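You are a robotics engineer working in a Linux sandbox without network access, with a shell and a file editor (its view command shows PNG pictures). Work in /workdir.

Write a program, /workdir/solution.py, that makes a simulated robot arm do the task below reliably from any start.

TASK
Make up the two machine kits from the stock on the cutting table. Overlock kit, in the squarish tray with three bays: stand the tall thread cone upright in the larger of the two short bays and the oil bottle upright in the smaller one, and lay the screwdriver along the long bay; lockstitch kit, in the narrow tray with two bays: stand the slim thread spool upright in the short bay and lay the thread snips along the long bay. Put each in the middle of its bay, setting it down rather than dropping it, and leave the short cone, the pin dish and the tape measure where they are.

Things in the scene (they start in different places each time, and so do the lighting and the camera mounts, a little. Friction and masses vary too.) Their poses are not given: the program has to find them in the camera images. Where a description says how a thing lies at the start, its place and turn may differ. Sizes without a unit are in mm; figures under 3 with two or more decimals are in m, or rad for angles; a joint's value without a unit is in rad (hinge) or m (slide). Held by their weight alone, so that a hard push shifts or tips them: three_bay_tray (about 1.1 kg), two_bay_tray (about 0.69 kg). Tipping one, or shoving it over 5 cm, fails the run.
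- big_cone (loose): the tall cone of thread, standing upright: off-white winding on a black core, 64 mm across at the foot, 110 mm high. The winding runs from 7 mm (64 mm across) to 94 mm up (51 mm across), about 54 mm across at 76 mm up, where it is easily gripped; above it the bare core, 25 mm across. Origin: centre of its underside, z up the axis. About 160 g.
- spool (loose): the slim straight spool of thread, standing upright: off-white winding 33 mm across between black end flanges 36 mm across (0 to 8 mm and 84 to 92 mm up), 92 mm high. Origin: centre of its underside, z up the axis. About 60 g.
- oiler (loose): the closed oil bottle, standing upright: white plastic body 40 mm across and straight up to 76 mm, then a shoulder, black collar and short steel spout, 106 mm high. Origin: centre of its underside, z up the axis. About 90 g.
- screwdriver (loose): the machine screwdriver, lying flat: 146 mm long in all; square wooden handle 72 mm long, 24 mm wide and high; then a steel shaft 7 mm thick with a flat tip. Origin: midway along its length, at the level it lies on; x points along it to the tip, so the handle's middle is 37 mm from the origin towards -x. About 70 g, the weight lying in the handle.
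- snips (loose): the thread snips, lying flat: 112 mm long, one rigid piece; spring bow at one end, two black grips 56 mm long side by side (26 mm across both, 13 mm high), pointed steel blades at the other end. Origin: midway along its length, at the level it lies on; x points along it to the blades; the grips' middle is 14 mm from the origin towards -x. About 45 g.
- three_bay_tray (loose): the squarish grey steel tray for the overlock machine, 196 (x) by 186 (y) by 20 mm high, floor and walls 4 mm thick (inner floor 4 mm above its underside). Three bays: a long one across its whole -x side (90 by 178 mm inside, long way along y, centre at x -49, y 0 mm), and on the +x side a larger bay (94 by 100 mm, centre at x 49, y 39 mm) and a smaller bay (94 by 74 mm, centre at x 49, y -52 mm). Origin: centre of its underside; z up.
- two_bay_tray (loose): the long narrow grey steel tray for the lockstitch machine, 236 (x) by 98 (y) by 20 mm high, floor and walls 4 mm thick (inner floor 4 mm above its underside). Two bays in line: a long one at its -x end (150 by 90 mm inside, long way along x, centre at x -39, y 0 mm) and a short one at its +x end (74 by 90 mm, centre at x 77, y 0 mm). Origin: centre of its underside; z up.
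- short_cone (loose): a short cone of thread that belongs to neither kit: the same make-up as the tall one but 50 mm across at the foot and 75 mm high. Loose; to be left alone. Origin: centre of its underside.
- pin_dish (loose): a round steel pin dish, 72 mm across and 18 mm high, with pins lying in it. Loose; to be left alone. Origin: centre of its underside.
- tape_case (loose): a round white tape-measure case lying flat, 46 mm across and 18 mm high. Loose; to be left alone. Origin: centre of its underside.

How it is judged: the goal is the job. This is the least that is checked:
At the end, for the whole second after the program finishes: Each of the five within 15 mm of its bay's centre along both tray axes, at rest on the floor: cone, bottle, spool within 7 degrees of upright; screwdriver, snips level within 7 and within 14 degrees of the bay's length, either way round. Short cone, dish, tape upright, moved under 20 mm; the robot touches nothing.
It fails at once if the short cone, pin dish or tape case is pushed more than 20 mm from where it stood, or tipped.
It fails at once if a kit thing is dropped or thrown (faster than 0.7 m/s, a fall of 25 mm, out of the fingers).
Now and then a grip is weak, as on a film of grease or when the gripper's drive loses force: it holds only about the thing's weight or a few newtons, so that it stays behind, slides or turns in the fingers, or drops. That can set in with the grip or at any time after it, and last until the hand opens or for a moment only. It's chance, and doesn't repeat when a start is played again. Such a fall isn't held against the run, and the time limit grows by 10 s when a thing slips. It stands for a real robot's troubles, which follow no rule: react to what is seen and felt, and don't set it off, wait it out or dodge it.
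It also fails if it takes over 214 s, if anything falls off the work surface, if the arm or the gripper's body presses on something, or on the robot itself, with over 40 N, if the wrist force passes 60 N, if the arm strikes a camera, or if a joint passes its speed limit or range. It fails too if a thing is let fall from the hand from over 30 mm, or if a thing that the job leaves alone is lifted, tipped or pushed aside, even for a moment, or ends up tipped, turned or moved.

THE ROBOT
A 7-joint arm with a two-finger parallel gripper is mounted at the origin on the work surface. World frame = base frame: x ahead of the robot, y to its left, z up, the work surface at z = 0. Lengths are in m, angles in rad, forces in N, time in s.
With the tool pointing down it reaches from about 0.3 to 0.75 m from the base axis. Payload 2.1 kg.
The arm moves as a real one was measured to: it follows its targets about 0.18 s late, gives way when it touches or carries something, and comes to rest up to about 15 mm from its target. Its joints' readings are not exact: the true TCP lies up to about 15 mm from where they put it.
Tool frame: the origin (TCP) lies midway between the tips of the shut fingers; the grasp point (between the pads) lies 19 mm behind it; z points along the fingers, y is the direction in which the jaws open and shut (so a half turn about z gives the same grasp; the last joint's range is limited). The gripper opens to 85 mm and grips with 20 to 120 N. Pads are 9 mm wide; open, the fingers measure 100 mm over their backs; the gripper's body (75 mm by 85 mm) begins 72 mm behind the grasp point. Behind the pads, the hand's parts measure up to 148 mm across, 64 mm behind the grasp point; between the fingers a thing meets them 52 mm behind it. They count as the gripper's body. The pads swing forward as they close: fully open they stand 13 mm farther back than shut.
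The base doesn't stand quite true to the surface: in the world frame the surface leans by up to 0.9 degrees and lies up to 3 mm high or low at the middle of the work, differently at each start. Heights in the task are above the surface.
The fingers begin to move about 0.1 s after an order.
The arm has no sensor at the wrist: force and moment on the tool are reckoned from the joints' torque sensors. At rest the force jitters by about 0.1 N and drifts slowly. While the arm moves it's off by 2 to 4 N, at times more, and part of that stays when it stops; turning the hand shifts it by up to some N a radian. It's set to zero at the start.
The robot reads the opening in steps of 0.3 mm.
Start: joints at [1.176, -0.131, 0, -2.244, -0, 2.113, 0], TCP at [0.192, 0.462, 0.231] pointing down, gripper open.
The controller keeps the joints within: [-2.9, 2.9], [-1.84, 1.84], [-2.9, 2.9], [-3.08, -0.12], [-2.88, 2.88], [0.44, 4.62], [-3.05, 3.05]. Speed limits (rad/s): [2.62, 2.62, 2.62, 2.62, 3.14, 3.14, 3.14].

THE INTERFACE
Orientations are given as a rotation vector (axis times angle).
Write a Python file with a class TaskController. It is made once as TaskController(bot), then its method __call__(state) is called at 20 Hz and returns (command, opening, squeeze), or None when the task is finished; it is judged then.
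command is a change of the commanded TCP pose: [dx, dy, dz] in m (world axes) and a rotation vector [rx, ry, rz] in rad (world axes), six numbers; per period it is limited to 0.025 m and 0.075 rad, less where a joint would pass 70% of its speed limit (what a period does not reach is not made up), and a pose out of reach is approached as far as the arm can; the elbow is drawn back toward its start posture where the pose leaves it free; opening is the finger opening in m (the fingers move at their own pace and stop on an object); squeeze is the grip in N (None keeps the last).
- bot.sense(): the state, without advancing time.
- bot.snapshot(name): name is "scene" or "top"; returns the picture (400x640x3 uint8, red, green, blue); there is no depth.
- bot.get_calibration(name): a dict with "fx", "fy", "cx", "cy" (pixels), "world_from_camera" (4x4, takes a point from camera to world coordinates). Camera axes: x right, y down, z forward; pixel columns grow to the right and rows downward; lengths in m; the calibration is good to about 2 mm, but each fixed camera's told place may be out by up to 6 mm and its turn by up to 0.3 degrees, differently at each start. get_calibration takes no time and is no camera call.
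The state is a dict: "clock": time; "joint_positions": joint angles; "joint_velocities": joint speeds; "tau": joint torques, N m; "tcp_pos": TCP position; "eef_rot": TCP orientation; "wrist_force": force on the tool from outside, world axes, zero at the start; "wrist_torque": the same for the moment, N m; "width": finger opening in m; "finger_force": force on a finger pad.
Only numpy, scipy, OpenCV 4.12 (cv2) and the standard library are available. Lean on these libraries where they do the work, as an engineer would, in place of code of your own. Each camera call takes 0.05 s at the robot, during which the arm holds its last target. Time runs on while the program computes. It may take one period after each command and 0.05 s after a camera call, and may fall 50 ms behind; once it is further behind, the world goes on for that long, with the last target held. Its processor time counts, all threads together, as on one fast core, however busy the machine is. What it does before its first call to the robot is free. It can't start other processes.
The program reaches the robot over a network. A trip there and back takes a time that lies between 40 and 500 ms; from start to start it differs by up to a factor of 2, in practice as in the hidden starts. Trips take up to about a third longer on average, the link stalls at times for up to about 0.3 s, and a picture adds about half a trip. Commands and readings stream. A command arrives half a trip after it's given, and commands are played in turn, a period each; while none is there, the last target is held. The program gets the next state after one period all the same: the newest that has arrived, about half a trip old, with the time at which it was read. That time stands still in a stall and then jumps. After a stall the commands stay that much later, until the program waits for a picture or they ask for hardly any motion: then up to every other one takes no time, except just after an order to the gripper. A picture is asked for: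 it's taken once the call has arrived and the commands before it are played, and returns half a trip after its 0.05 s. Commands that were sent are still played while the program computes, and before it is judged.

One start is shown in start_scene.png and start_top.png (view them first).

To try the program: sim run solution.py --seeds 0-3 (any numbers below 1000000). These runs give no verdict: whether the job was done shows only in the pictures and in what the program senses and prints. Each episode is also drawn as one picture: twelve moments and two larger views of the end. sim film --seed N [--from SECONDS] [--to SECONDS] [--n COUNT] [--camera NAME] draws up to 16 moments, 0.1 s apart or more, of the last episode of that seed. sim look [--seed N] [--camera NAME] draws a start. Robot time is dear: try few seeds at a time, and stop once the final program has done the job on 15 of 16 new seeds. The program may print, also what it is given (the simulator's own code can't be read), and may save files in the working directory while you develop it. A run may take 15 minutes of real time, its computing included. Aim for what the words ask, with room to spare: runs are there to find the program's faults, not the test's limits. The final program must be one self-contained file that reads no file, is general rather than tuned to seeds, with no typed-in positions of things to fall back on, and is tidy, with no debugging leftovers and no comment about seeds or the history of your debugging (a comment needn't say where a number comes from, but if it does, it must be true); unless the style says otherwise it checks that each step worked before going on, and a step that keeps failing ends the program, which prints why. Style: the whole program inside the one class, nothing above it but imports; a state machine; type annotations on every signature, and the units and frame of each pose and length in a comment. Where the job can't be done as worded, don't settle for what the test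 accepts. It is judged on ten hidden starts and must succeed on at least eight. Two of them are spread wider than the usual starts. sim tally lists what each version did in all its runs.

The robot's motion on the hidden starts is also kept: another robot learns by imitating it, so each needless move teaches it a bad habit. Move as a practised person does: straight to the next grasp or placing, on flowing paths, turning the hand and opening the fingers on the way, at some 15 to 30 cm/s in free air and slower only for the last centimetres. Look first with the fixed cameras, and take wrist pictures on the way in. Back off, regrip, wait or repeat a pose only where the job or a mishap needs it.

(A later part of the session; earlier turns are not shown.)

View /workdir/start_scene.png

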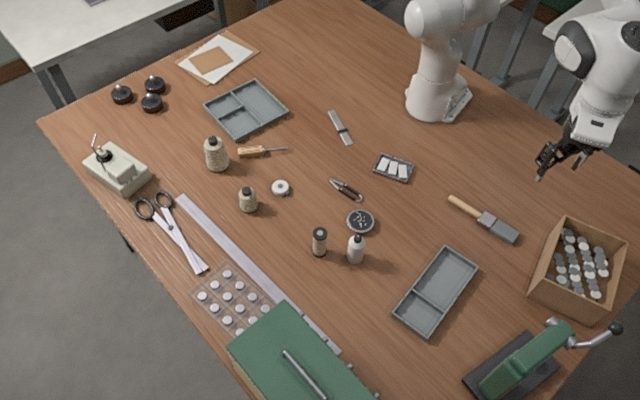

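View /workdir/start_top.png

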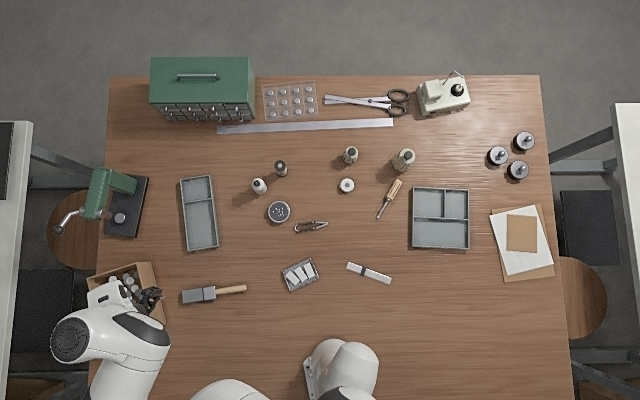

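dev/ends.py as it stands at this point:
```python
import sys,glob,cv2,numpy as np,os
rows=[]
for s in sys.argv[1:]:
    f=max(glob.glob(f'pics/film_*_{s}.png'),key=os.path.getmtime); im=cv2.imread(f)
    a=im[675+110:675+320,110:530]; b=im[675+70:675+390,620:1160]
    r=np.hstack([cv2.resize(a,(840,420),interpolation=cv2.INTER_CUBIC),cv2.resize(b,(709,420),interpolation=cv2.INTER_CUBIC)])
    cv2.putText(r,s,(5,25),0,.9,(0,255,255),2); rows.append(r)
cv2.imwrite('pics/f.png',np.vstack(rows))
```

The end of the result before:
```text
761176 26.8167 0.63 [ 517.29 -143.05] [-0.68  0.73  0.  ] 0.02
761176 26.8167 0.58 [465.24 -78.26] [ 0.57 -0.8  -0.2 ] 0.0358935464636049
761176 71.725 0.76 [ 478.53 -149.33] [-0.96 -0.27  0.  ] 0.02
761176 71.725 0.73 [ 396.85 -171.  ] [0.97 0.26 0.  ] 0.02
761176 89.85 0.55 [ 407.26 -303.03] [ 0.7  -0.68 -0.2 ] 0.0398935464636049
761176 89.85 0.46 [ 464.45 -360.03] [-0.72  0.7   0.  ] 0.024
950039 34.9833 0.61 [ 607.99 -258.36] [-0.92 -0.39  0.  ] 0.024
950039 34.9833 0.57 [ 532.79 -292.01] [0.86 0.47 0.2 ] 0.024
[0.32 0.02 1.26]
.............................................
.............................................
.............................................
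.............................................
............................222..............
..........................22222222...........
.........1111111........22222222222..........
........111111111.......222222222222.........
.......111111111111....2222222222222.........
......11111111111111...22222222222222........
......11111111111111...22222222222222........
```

```bash
cd /workdir && awk 'length>100{print FILENAME":"NR": "length}' solution.py; sed -n '1,125p' solution.py; sed -n '/def _floor/,/def _middle/p' solution.py
```

```text
from collections import deque
from dataclasses import dataclass, field
from enum import Enum, auto
from itertools import permutations, product
from typing import Any, Callable, Generator, Optional

import cv2
import numpy as np
from numpy import ndarray as Array
from scipy.cluster.hierarchy import fclusterdata
from scipy.optimize import linear_sum_assignment
from scipy.spatial.transform import Rotation, Slerp


class TaskController:
    """Makes up the overlock and lockstitch kits.

    Solid models of the things and of the hand are matched to the two fixed cameras' pictures. One
    Kalman filter turns the matches into the things' places and into corrections of the cameras,
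    the table's plane and the joint readings. A state machine (at the end) then picks and places.

    Lengths are in m, angles in rad and forces in N unless a comment says mm or px. A pose is a
    4x4 matrix that takes points from its own frame to the world frame. Tool poses are true ones,
    corrected for the errors of the joint readings; only `sent` is in the robot's own terms.
    """

    Part = tuple[Array, tuple]  # convex solid: corners (m, own frame), colour
    Command = tuple[Array, float, float]
    Steps = Generator[Command, None, Any]

    class Phase(Enum):
        SURVEY = auto()  # find everything
        CHOOSE = auto()  # pick the next thing and how to hold it
        REACH = auto()  # bring the open fingers around it
        GRIP = auto()
        CARRY = auto()  # lift it, take it to its bay and set it down
        RELEASE = auto()
        INSPECT = auto()  # see whether the things in doubt are where they should be
        SEARCH = auto()  # withdraw and find everything again
        DONE = auto()
        FAILED = auto()

    @dataclass(eq=False)
    class Thing:
        """A loose thing and what is known of it."""
        name: str
        parts: list  # its look, in order of rising z
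        bulk: list  # what to keep clear of, mm, own frame: (x0, y0, x1, y1, radius, top) columns
        slot: int  # index of its x and y (m, world) in the filter's state
        turns: bool  # whether its turn about its own z shows
        cue: str  # which features it is matched by
        rest: Array = field(default_factory=lambda: np.eye(3))  # orientation on the table
        lift: float = 0.0  # m, height of its origin above the table
        found: bool = False
        placed: bool = False
        tries: int = 0

    @dataclass
    class Job:
        """One thing's move."""
        thing: Any
        grip: Array  # the tool's pose in the thing's frame
        seat: Array  # the thing's pose in its tray's frame
        opening: float  # m, of the fingers around it
        width: float  # m, of the fingers on it
        troubled: bool = False  # whether anything went wrong with it
        delivered: bool = False  # whether it has been brought to its bay

    # Each kit thing's tray, its bay's centre (m, tray frame) and the bay's direction in that frame.
    BAYS = {"big_cone": ("three_bay_tray", (0.049, 0.039), 0.0),
            "oiler": ("three_bay_tray", (0.049, -0.052), 0.0),
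            "screwdriver": ("three_bay_tray", (-0.049, 0.0), np.pi / 2),
            "spool": ("two_bay_tray", (0.077, 0.0), 0.0),
            "snips": ("two_bay_tray", (-0.039, 0.0), 0.0)}
    FLOOR = 0.004  # m, a tray's floor above the table
    # Where the TCP goes to grip each (m, own frame) and the thing's width there (m).
    GRIPS = {"big_cone": ((0, 0, 0.057), 0.056), "oiler": ((0, 0, 0.042), 0.040),
             "spool": ((0, 0, 0.055), 0.036), "screwdriver": ((-0.034, 0, 0.005), 0.024),
             "snips": ((-0.014, 0, 0.003), 0.026)}
    SQUEEZE = 45.0
    MOST_TRIES = 4

    PERIOD = 0.05  # s
    SPEED, ACCELERATION, TURN_RATE = 0.27, 0.65, 1.1  # m/s, m/s^2, rad/s
    # The arm's joint friction (N m), and its stiffness (N m/rad, N/m) and damping (N m s/rad,
    # N s/m) at the joints and at the flange, fitted to its recorded motion.
    FRICTION = (0.69, 1.34, 0.66, 1.15, 0.83, 0.43, 0.49)
    JOINT_STIFFNESS = (32.8, 32.3, 40.6, 22.1, 27.9, 25.7, 10.9)
    FLANGE_STIFFNESS = (415.0,) * 3 + (12.2,) * 3
    JOINT_DAMPING = (4.4, 5.9, 4.0, 5.7, 2.4, 2.4, 1.6)
    FLANGE_DAMPING = (34.5,) * 3 + (1.4,) * 3
    LAG = 0.135  # s, by which all joints are made to follow alike
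    MOST_TRIM = np.array([0.012] * 3 + [0.04] * 3)  # m and rad
    JOINT_RANGE = ((-2.9, 2.9), (-1.84, 1.84), (-2.9, 2.9), (-3.08, -0.12), (-2.88, 2.88),
                   (0.44, 4.62), (-3.05, 3.05))
    JOINT_SPEED = (2.62,) * 4 + (3.14,) * 3  # rad/s, the limits

    # Nominal colours (red, green, blue).
    WOOD, HANDLE, HANDLE_SIDE = (165, 122, 95), (196, 153, 116), (140, 102, 72)
    THREAD, THREAD_SIDE = (200, 192, 172), (158, 142, 116)
    WHITE, WHITE_SIDE = (218, 215, 207), (178, 168, 154)
    STEEL, SHAFT, GREY = (190, 188, 185), (172, 155, 143), (140, 143, 142)
    TRAY, RIM = (120, 122, 122), (170, 170, 170)
    BLACK, GLOSS, SHADE, FINGER = (70, 66, 62), (62, 50, 42), (105, 76, 58), (96, 84, 75)
    LIT = {WHITE_SIDE: WHITE, THREAD_SIDE: THREAD}  # the sides of things that have fallen over
    CAP = (100, 100, 100)
    CASING = (140, 140, 140, 0)  # hides what is behind it, but is not itself matched

    CAMERAS = ("top", "scene")
    FAINT_LIKENESS, LEAST_LIKENESS, SURE_LIKENESS = 0.29, 0.35, 0.43
    SEARCH_AREA = ((0.30, 0.82), (-0.58, 0.58))  # m, world x and y: what the arm can reach

    # Where the filter's state keeps its corrections: each camera's turn (rad) and shift (m) in
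    # world axes; the table's height (m) at TABLE_MIDDLE and its two slopes; the joints' offsets.
    CAMERA_SLOT = {"top": 0, "scene": 6}
    TABLE_SLOT, JOINT_SLOT, THING_SLOT = slice(12, 15), slice(15, 22), 22
    TABLE_MIDDLE = (0.55, 0.0)  # m, world
    PRIOR = 2 * ([0.002] * 3 + [0.003] * 3) + [0.002, 0.008, 0.008] + [0.005] * 7  # their spread
    # The joints' mean offsets (rad), fitted to recorded pictures of the arm.
    JOINT_BIAS = (0.0005, 0.0044, 0.0053, -0.0036, 0.0227, -0.0011, 0.0)

    # The arm's links: modified Denavit-Hartenberg a (m), d (m) and alpha (quarter turns).
    LINKS = ((0, 0.333, 0), (0, 0, -1), (0, 0.316, 1), (0.0825, 0, 1), (-0.0825, 0.384, -1),
             (0, 0, 1), (0.088, 0, 1))
    TOOL_LENGTH = 0.2984  # m, from the last joint's frame to the TCP
    def _floor(self, xy: Array) -> float:
        """The height (m above the table) of what a thing at xy (m, world) rests on."""
        for tray in (t for t in self.things.values() if t.cue == "rims"):
            local = self._apply(np.linalg.inv(self._thing_pose(tray)), (*xy, 0))
            if np.all(np.abs(local[:2]) < tray.parts[0][0].max(0)[:2]):
                return self.FLOOR
        return 0.0

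    def _confirm(self, thing: Thing, cameras: Any, expected: bool) -> bool:
        """Whether a camera shows a thing about where it is believed to be; if so, refines that.

        Glare and shade weaken a likeness. For a thing that is `expected`, because nothing went
        wrong with it, a faint one will do if it lies right at the believed place. The slanting
        scene camera alone does not overrule the survey of such a thing.
        """
        start = self._thing_pose(thing)[:2, 3]
        steps = (0.08, 0.04) if thing.turns or thing.rest[2, 2] < 0.5 else ()
        faint = False
        for camera in cameras:
            score, xy, rest = self._settle(thing, start, thing.rest, thing.lift, steps, camera)
            if score > self.SURE_LIKENESS and (camera == "top" or thing.placed or not expected):
                self._put(thing, xy, thing.lift, rest, 0.003)
                self._sight_thing(camera, thing)
                return True
            faint |= score > self.FAINT_LIKENESS and np.linalg.norm(xy - start) < 0.009
        return expected and faint

    def _fallen_guesses(self, thing: Thing, xy: Array, rest: Array,
                        rise: float) -> list[tuple[float, Array, Array, float]]:
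        """Rated poses of a thing near a rough place (m, world), its origin `rise` m above what it
        rests on: likeness, place, orientation and lift (m). Empty if it isn't there."""
        rise += self._floor(xy + (rest @ self._mark(thing))[:2])
        pose = self._on_table(xy, rise, rest, self.belief)
        if self._match("scene", thing.parts, pose, thing.cue, 8)[0] < 0.15:
            return []
        lying = rest[2, 2] < 0.5
        _, xy, rest = self._settle(thing, xy, rest, rise, (0.1, 0.05) * int(thing.turns or lying))
        guesses = []
        for tilt in (0.0, -0.2, 0.2, -0.4, 0.4) if lying else [0.0]:  # one end may rest on a wall
            lift = rise + 0.08 * max(np.sin(tilt), 0)
            score, *place = self._rate(thing, xy, rest @ self._turn(y=tilt), lift, 3)
            guesses.append((score - 0.05 * abs(tilt), *place, lift))
        return [guess for guess in guesses if guess[0] > self.LEAST_LIKENESS]

    def _refind(self, thing: Thing) -> bool:
        """Looks everywhere for a thing that has fallen or been knocked, upright or on its side."""
        def merit(guess: tuple) -> float:
            """In a tray a tool's thin end hardly shows, so it is taken not to cross a wall."""
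            score, xy, rest, lift = guess
            pose = self._on_table(xy, lift, rest, self.belief)
            gap = self._gaps([pose], self._balls(thing), self._surroundings(but=thing)).min()
            return score - 0.12 * (thing.turns and gap < -0.003)

        spins = [self._turn(z=yaw) for yaw in np.arange(24) * np.pi / 12]
        ways = [(spins, 0.0)]  # orientations, and the height (m) of its origin above the ground
        if not thing.turns:
            taper = 0.075 if thing.name == "big_cone" else 0.0
            lying = [spin @ self._turn(y=np.pi / 2 + taper) for spin in spins]
            ways = [([np.eye(3)], 0.0), (lying, thing.bulk[0][4] / 1000)]
        guesses = [guess for (rests, rise), ground in product(ways, (self.WOOD, self.GREY))
                   for xy, rest in self._candidates(thing, rests, rise, 14, ground)
                   for guess in self._fallen_guesses(thing, xy, rest, rise)]
        tray = self.things[self.BAYS[thing.name][0]]
        for seat in self._seats(thing)[:2]:
            xy = (self._thing_pose(tray) @ seat)[:2, 3]
            guesses += self._fallen_guesses(thing, xy, tray.rest @ seat[:3, :3], 0.0)
        if not guesses:
            return False
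        _, xy, rest, _ = max(guesses, key=merit)
        pivot = np.array(self.GRIPS[thing.name][0])  # try every way round about the best place
        guesses += [guess for rests, rise in ways for turned in rests for guess in
                    self._fallen_guesses(thing, xy + ((rest - turned) @ pivot)[:2], turned, rise)]
        score, xy, rest, lift = max(guesses, key=merit)
        middle = self._apply(self._pose(rest, (*xy, lift)), pivot)
        if score < self.SURE_LIKENESS or not self._in_view("top", middle):
            return False  # half hidden, its two ends could be mixed up
        self._adopt(thing, xy, rest, lift)
        self._paint_out(thing)
        return True

    def _middle(self, thing: Thing) -> Array:
```

```bash
cd /workdir && export OPENBLAS_NUM_THREADS=1 && cat > dev/p18.py <<'E'
s=open('solution.py').read()
def rep(a,b,n=1):
    global s
    assert s.count(a)==n,(s.count(a),a); s=s.replace(a,b)
rep('''    4x4 matrix that takes points from its own frame to the world frame. Tool poses are true ones,
    corrected for the errors of the joint readings; only `sent` is in the robot's own terms.
''','''    4x4 matrix that takes points from its own frame to the world frame, unless a comment names
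    another. Tool poses are true ones, corrected for the errors of the joint readings; only `sent`
    is in the robot's own terms.
''')
rep("    Command = tuple[Array, float, float]\n","    Command = tuple[Array, float, float]  # pose change (m and rad, world axes), opening, squeeze\n")
rep("# m, world x and y: what the arm can reach","# m, world x and y: about the arm's reach")
rep("    SQUEEZE = 45.0\n","    SQUEEZE = 45.0  # N\n")
rep("    JOINT_RANGE = ((-2.9, 2.9), (-1.84, 1.84), (-2.9, 2.9), (-3.08, -0.12), (-2.88, 2.88),\n                   (0.44, 4.62), (-3.05, 3.05))\n","    JOINT_RANGE = ((-2.9, 2.9), (-1.84, 1.84), (-2.9, 2.9), (-3.08, -0.12), (-2.88, 2.88),\n                   (0.44, 4.62), (-3.05, 3.05))  # rad\n")
rep("            return False  # half hidden, its two ends could be mixed up\n","            return False  # if the arm hides part of it, its two ends could be mixed up\n")
rep("INSPECT = auto()  # see whether the things in doubt are where they should be","INSPECT = auto()  # see whether the things are where they should be")
open('solution.py','w').write(s)
E
python3 dev/p18.py; awk 'length>100{print FILENAME":"NR": "length}' solution.py; python3 dev/offline.py 3 | tail -1 | cut -c1-60; md5sum solution.py; sim run solution.py --seeds 400-403 | grep -v drawn && python3 dev/ends.py 400 401 402 403
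```

View /workdir/pics/f.png

```text
3 DONE 40.7s cpu 0.04 qd 1.71 (0.005, 'screwdriver', 'REACH'
5f51f19009d49a35097c1d2503983e0c  solution.py
seed 400: ran (41.5 s, 1.37 s of it while the program computed)
  peaks (forces smoothed over 0.04 s; joint_speed as a share of its limit): {'wrist_N': 9.04, 'joint_speed': 0.3}
  printed:
    Both kits are made up. Off centre: big_cone 1 mm, oiler 1 mm, screwdriver 5 mm, spool 3 mm, snips 3 mm
seed 401: ran (46.38 s, 1.52 s of it while the program computed)
  peaks (forces smoothed over 0.04 s; joint_speed as a share of its limit): {'wrist_N': 9.8, 'joint_speed': 0.49}
  printed:
    The snips slipped.
    Both kits are made up. Off centre: big_cone 2 mm, oiler 2 mm, screwdriver 1 mm, spool 6 mm, snips 5 mm
seed 402: ran (40.55 s, 1.41 s of it while the program computed)
  peaks (forces smoothed over 0.04 s; joint_speed as a share of its limit): {'wrist_N': 9.9, 'joint_speed': 0.41}
  printed:
    Both kits are made up. Off centre: big_cone 1 mm, oiler 3 mm, screwdriver 5 mm, spool 2 mm, snips 4 mm
seed 403: ran (39.21 s, 1.44 s of it while the program computed)
  peaks (forces smoothed over 0.04 s; joint_speed as a share of its limit): {'wrist_N': 7.1, 'joint_speed': 0.41}
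  printed:
    Both kits are made up. Off centre: big_cone 3 mm, oiler 3 mm, screwdriver 3 mm, spool 3 mm, snips 1 mm
4 run
```

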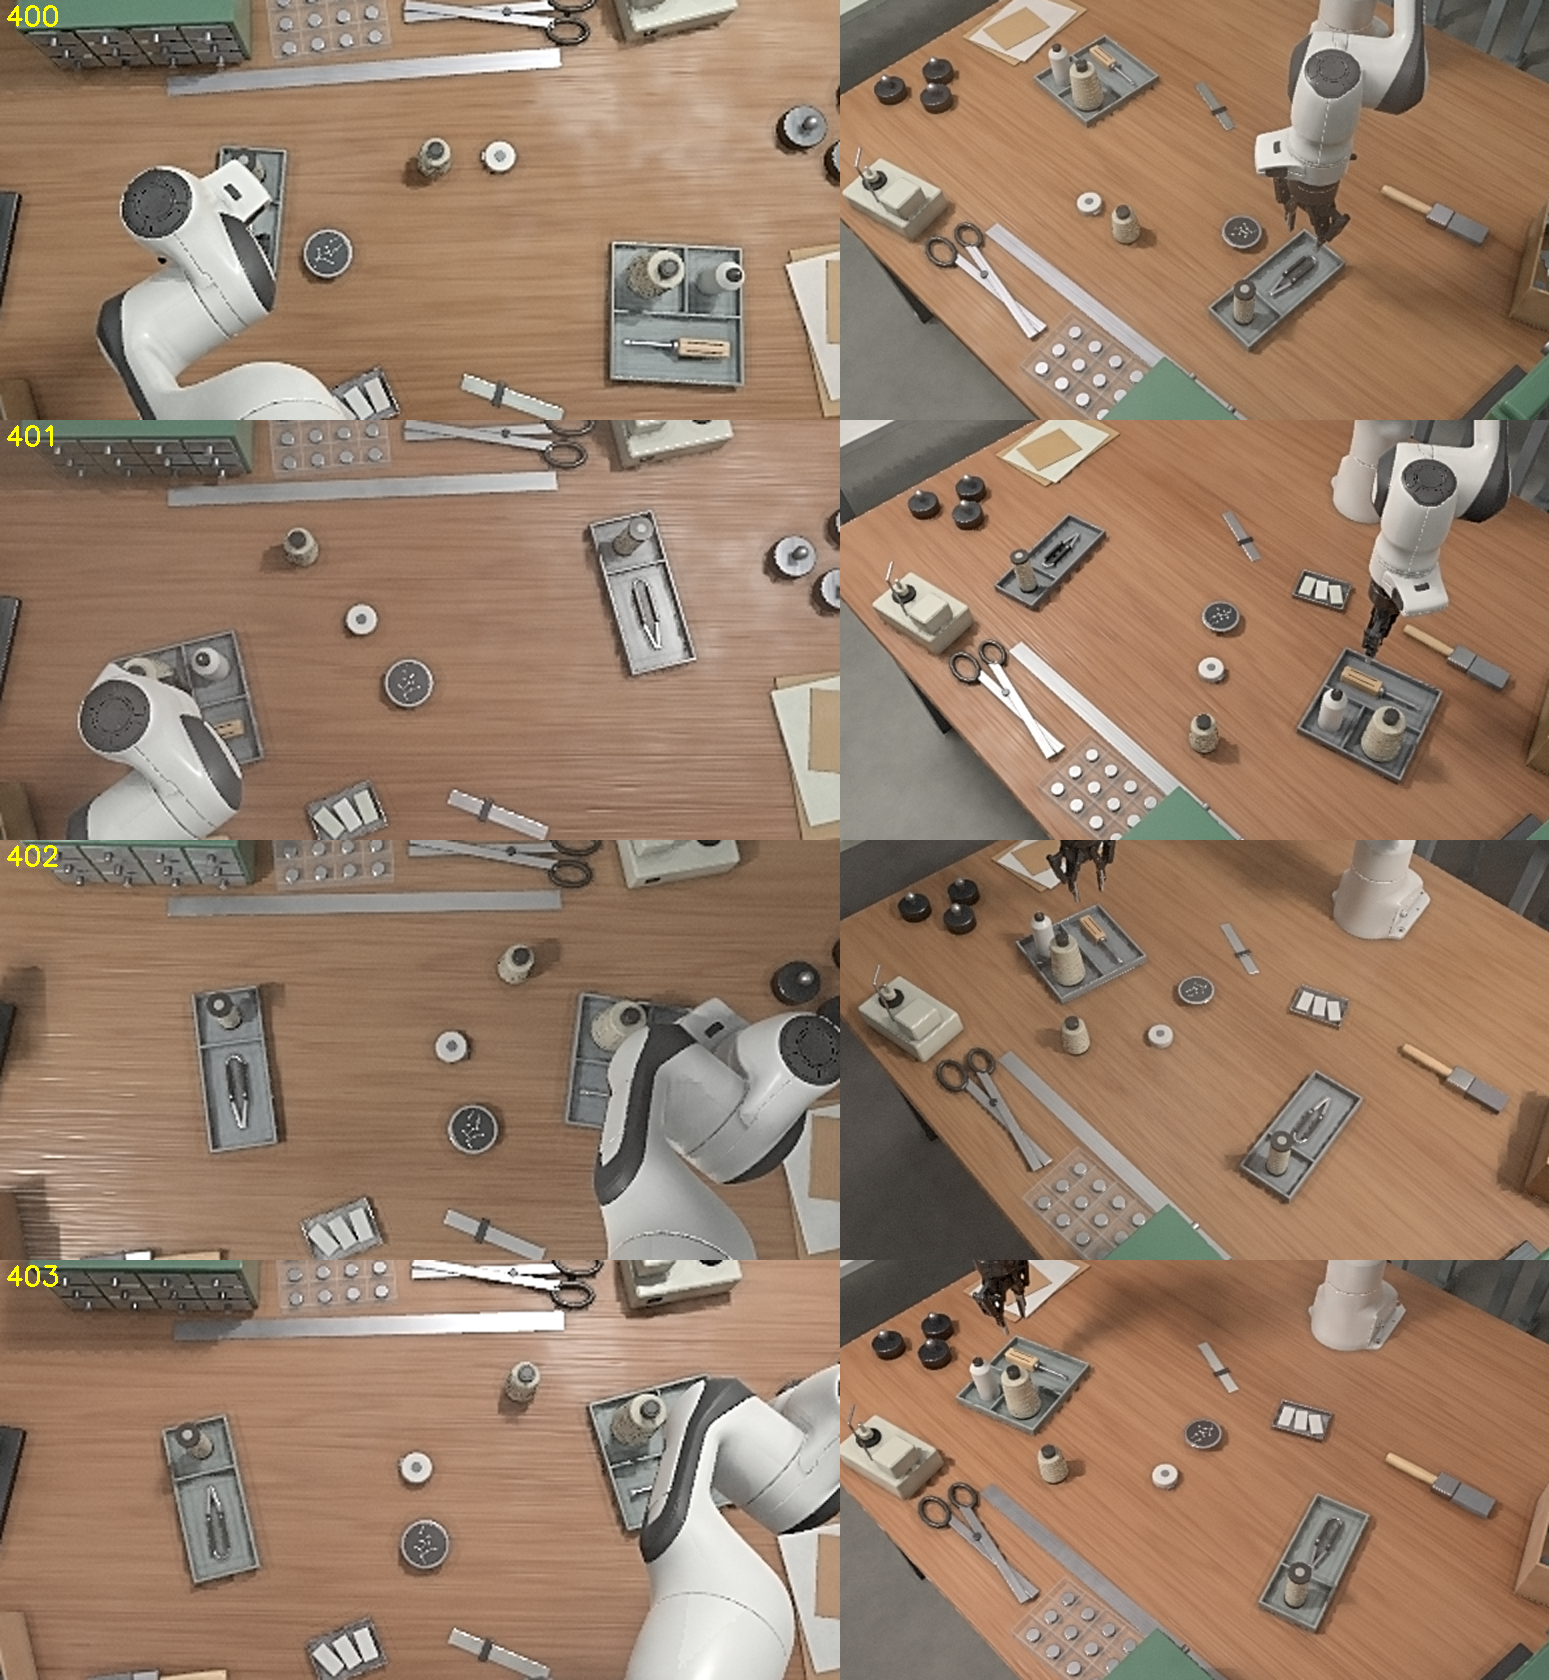

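```bash
cd /workdir && sim run solution.py --seeds 404-407 | grep -v drawn && python3 dev/ends.py 404 405 406 407
```

View /workdir/pics/f.png

```text
seed 404: ran (44.27 s, 1.4 s of it while the program computed)
  peaks (forces smoothed over 0.04 s; joint_speed as a share of its limit): {'wrist_N': 8.19, 'joint_speed': 0.41}
  printed:
    Both kits are made up. Off centre: big_cone 1 mm, oiler 2 mm, screwdriver 3 mm, spool 4 mm, snips 3 mm
seed 405: ran (41.53 s, 1.32 s of it while the program computed)
  peaks (forces smoothed over 0.04 s; joint_speed as a share of its limit): {'wrist_N': 6.76, 'joint_speed': 0.49}
  printed:
    Both kits are made up. Off centre: big_cone 4 mm, oiler 6 mm, screwdriver 2 mm, spool 1 mm, snips 1 mm
seed 406: ran (43.44 s, 1.47 s of it while the program computed)
  peaks (forces smoothed over 0.04 s; joint_speed as a share of its limit): {'wrist_N': 8.26, 'joint_speed': 0.43}
  printed:
    Both kits are made up. Off centre: big_cone 2 mm, oiler 2 mm, screwdriver 3 mm, spool 2 mm, snips 3 mm
seed 407: ran (44.61 s, 1.36 s of it while the program computed)
  peaks (forces smoothed over 0.04 s; joint_speed as a share of its limit): {'wrist_N': 8.81, 'joint_speed': 0.45}
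  printed:
    Both kits are made up. Off centre: big_cone 2 mm, oiler 2 mm, screwdriver 2 mm, spool 5 mm, snips 2 mm
4 run
```

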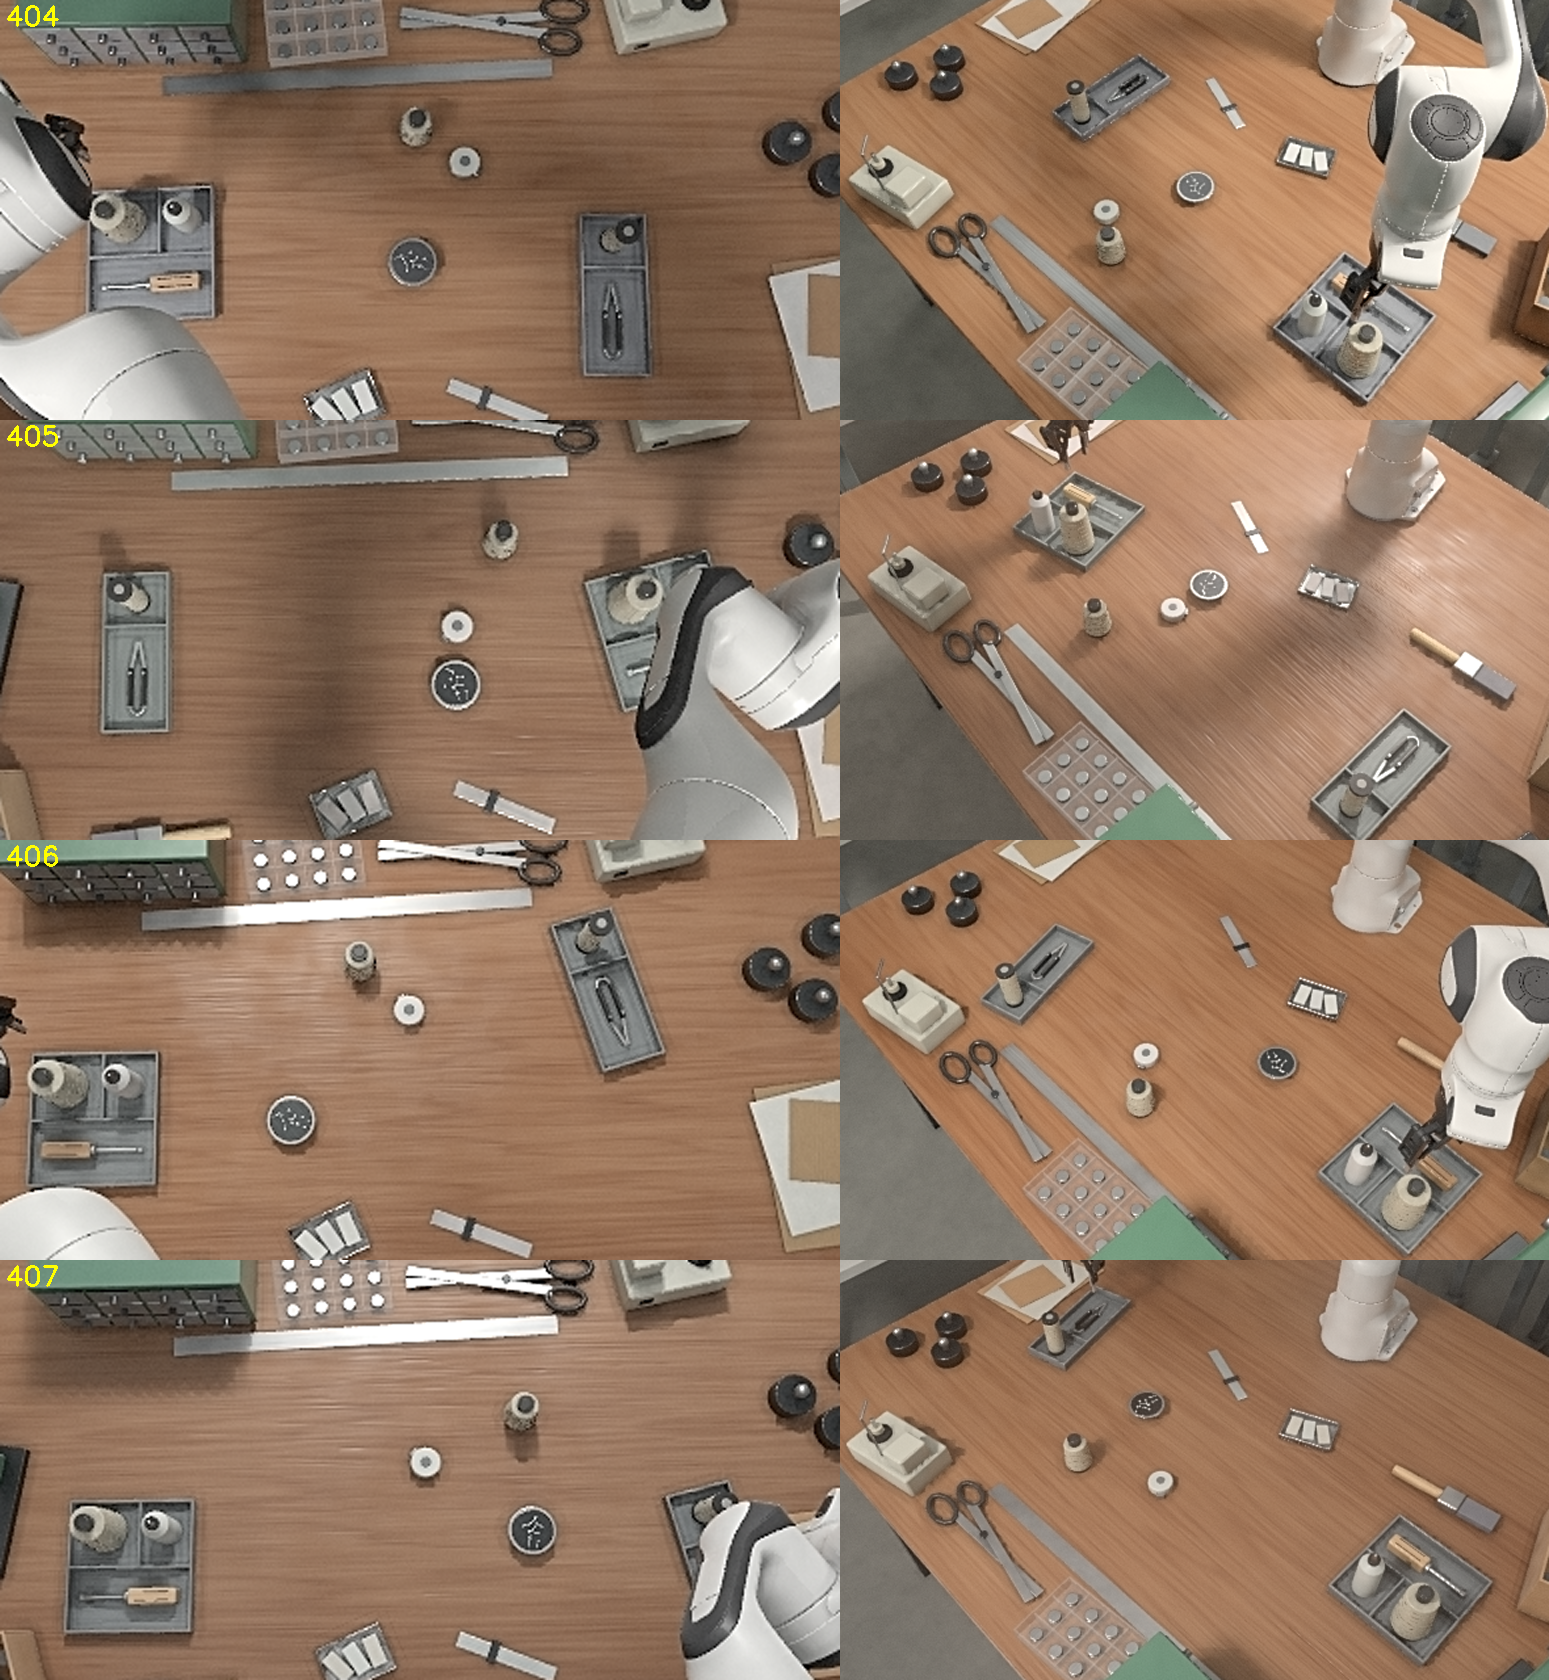

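```bash
cd /workdir && sim run solution.py --seeds 408-411 | grep -v drawn && python3 dev/ends.py 408 409 410 411
```

View /workdir/pics/f.png

```text
seed 408: ran (43.48 s, 1.5 s of it while the program computed)
  peaks (forces smoothed over 0.04 s; joint_speed as a share of its limit): {'wrist_N': 8.76, 'joint_speed': 0.29}
  printed:
    Both kits are made up. Off centre: big_cone 3 mm, oiler 3 mm, screwdriver 3 mm, spool 3 mm, snips 4 mm
seed 409: ran (44.8 s, 1.51 s of it while the program computed)
  peaks (forces smoothed over 0.04 s; joint_speed as a share of its limit): {'wrist_N': 8.67, 'joint_speed': 0.32}
  printed:
    Both kits are made up. Off centre: big_cone 2 mm, oiler 3 mm, screwdriver 1 mm, spool 3 mm, snips 2 mm
seed 410: ran (43.73 s, 1.35 s of it while the program computed)
  peaks (forces smoothed over 0.04 s; joint_speed as a share of its limit): {'wrist_N': 9.01, 'joint_speed': 0.38}
  printed:
    Both kits are made up. Off centre: big_cone 4 mm, oiler 2 mm, screwdriver 7 mm, spool 2 mm, snips 4 mm
seed 411: ran (47.51 s, 1.46 s of it while the program computed)
  peaks (forces smoothed over 0.04 s; joint_speed as a share of its limit): {'wrist_N': 7.33, 'joint_speed': 0.35}
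  printed:
    Bad grip on the snips: 26 mm, 5 N.
    Both kits are made up. Off centre: big_cone 1 mm, oiler 3 mm, screwdriver 2 mm, spool 1 mm, snips 3 mm
4 run
```

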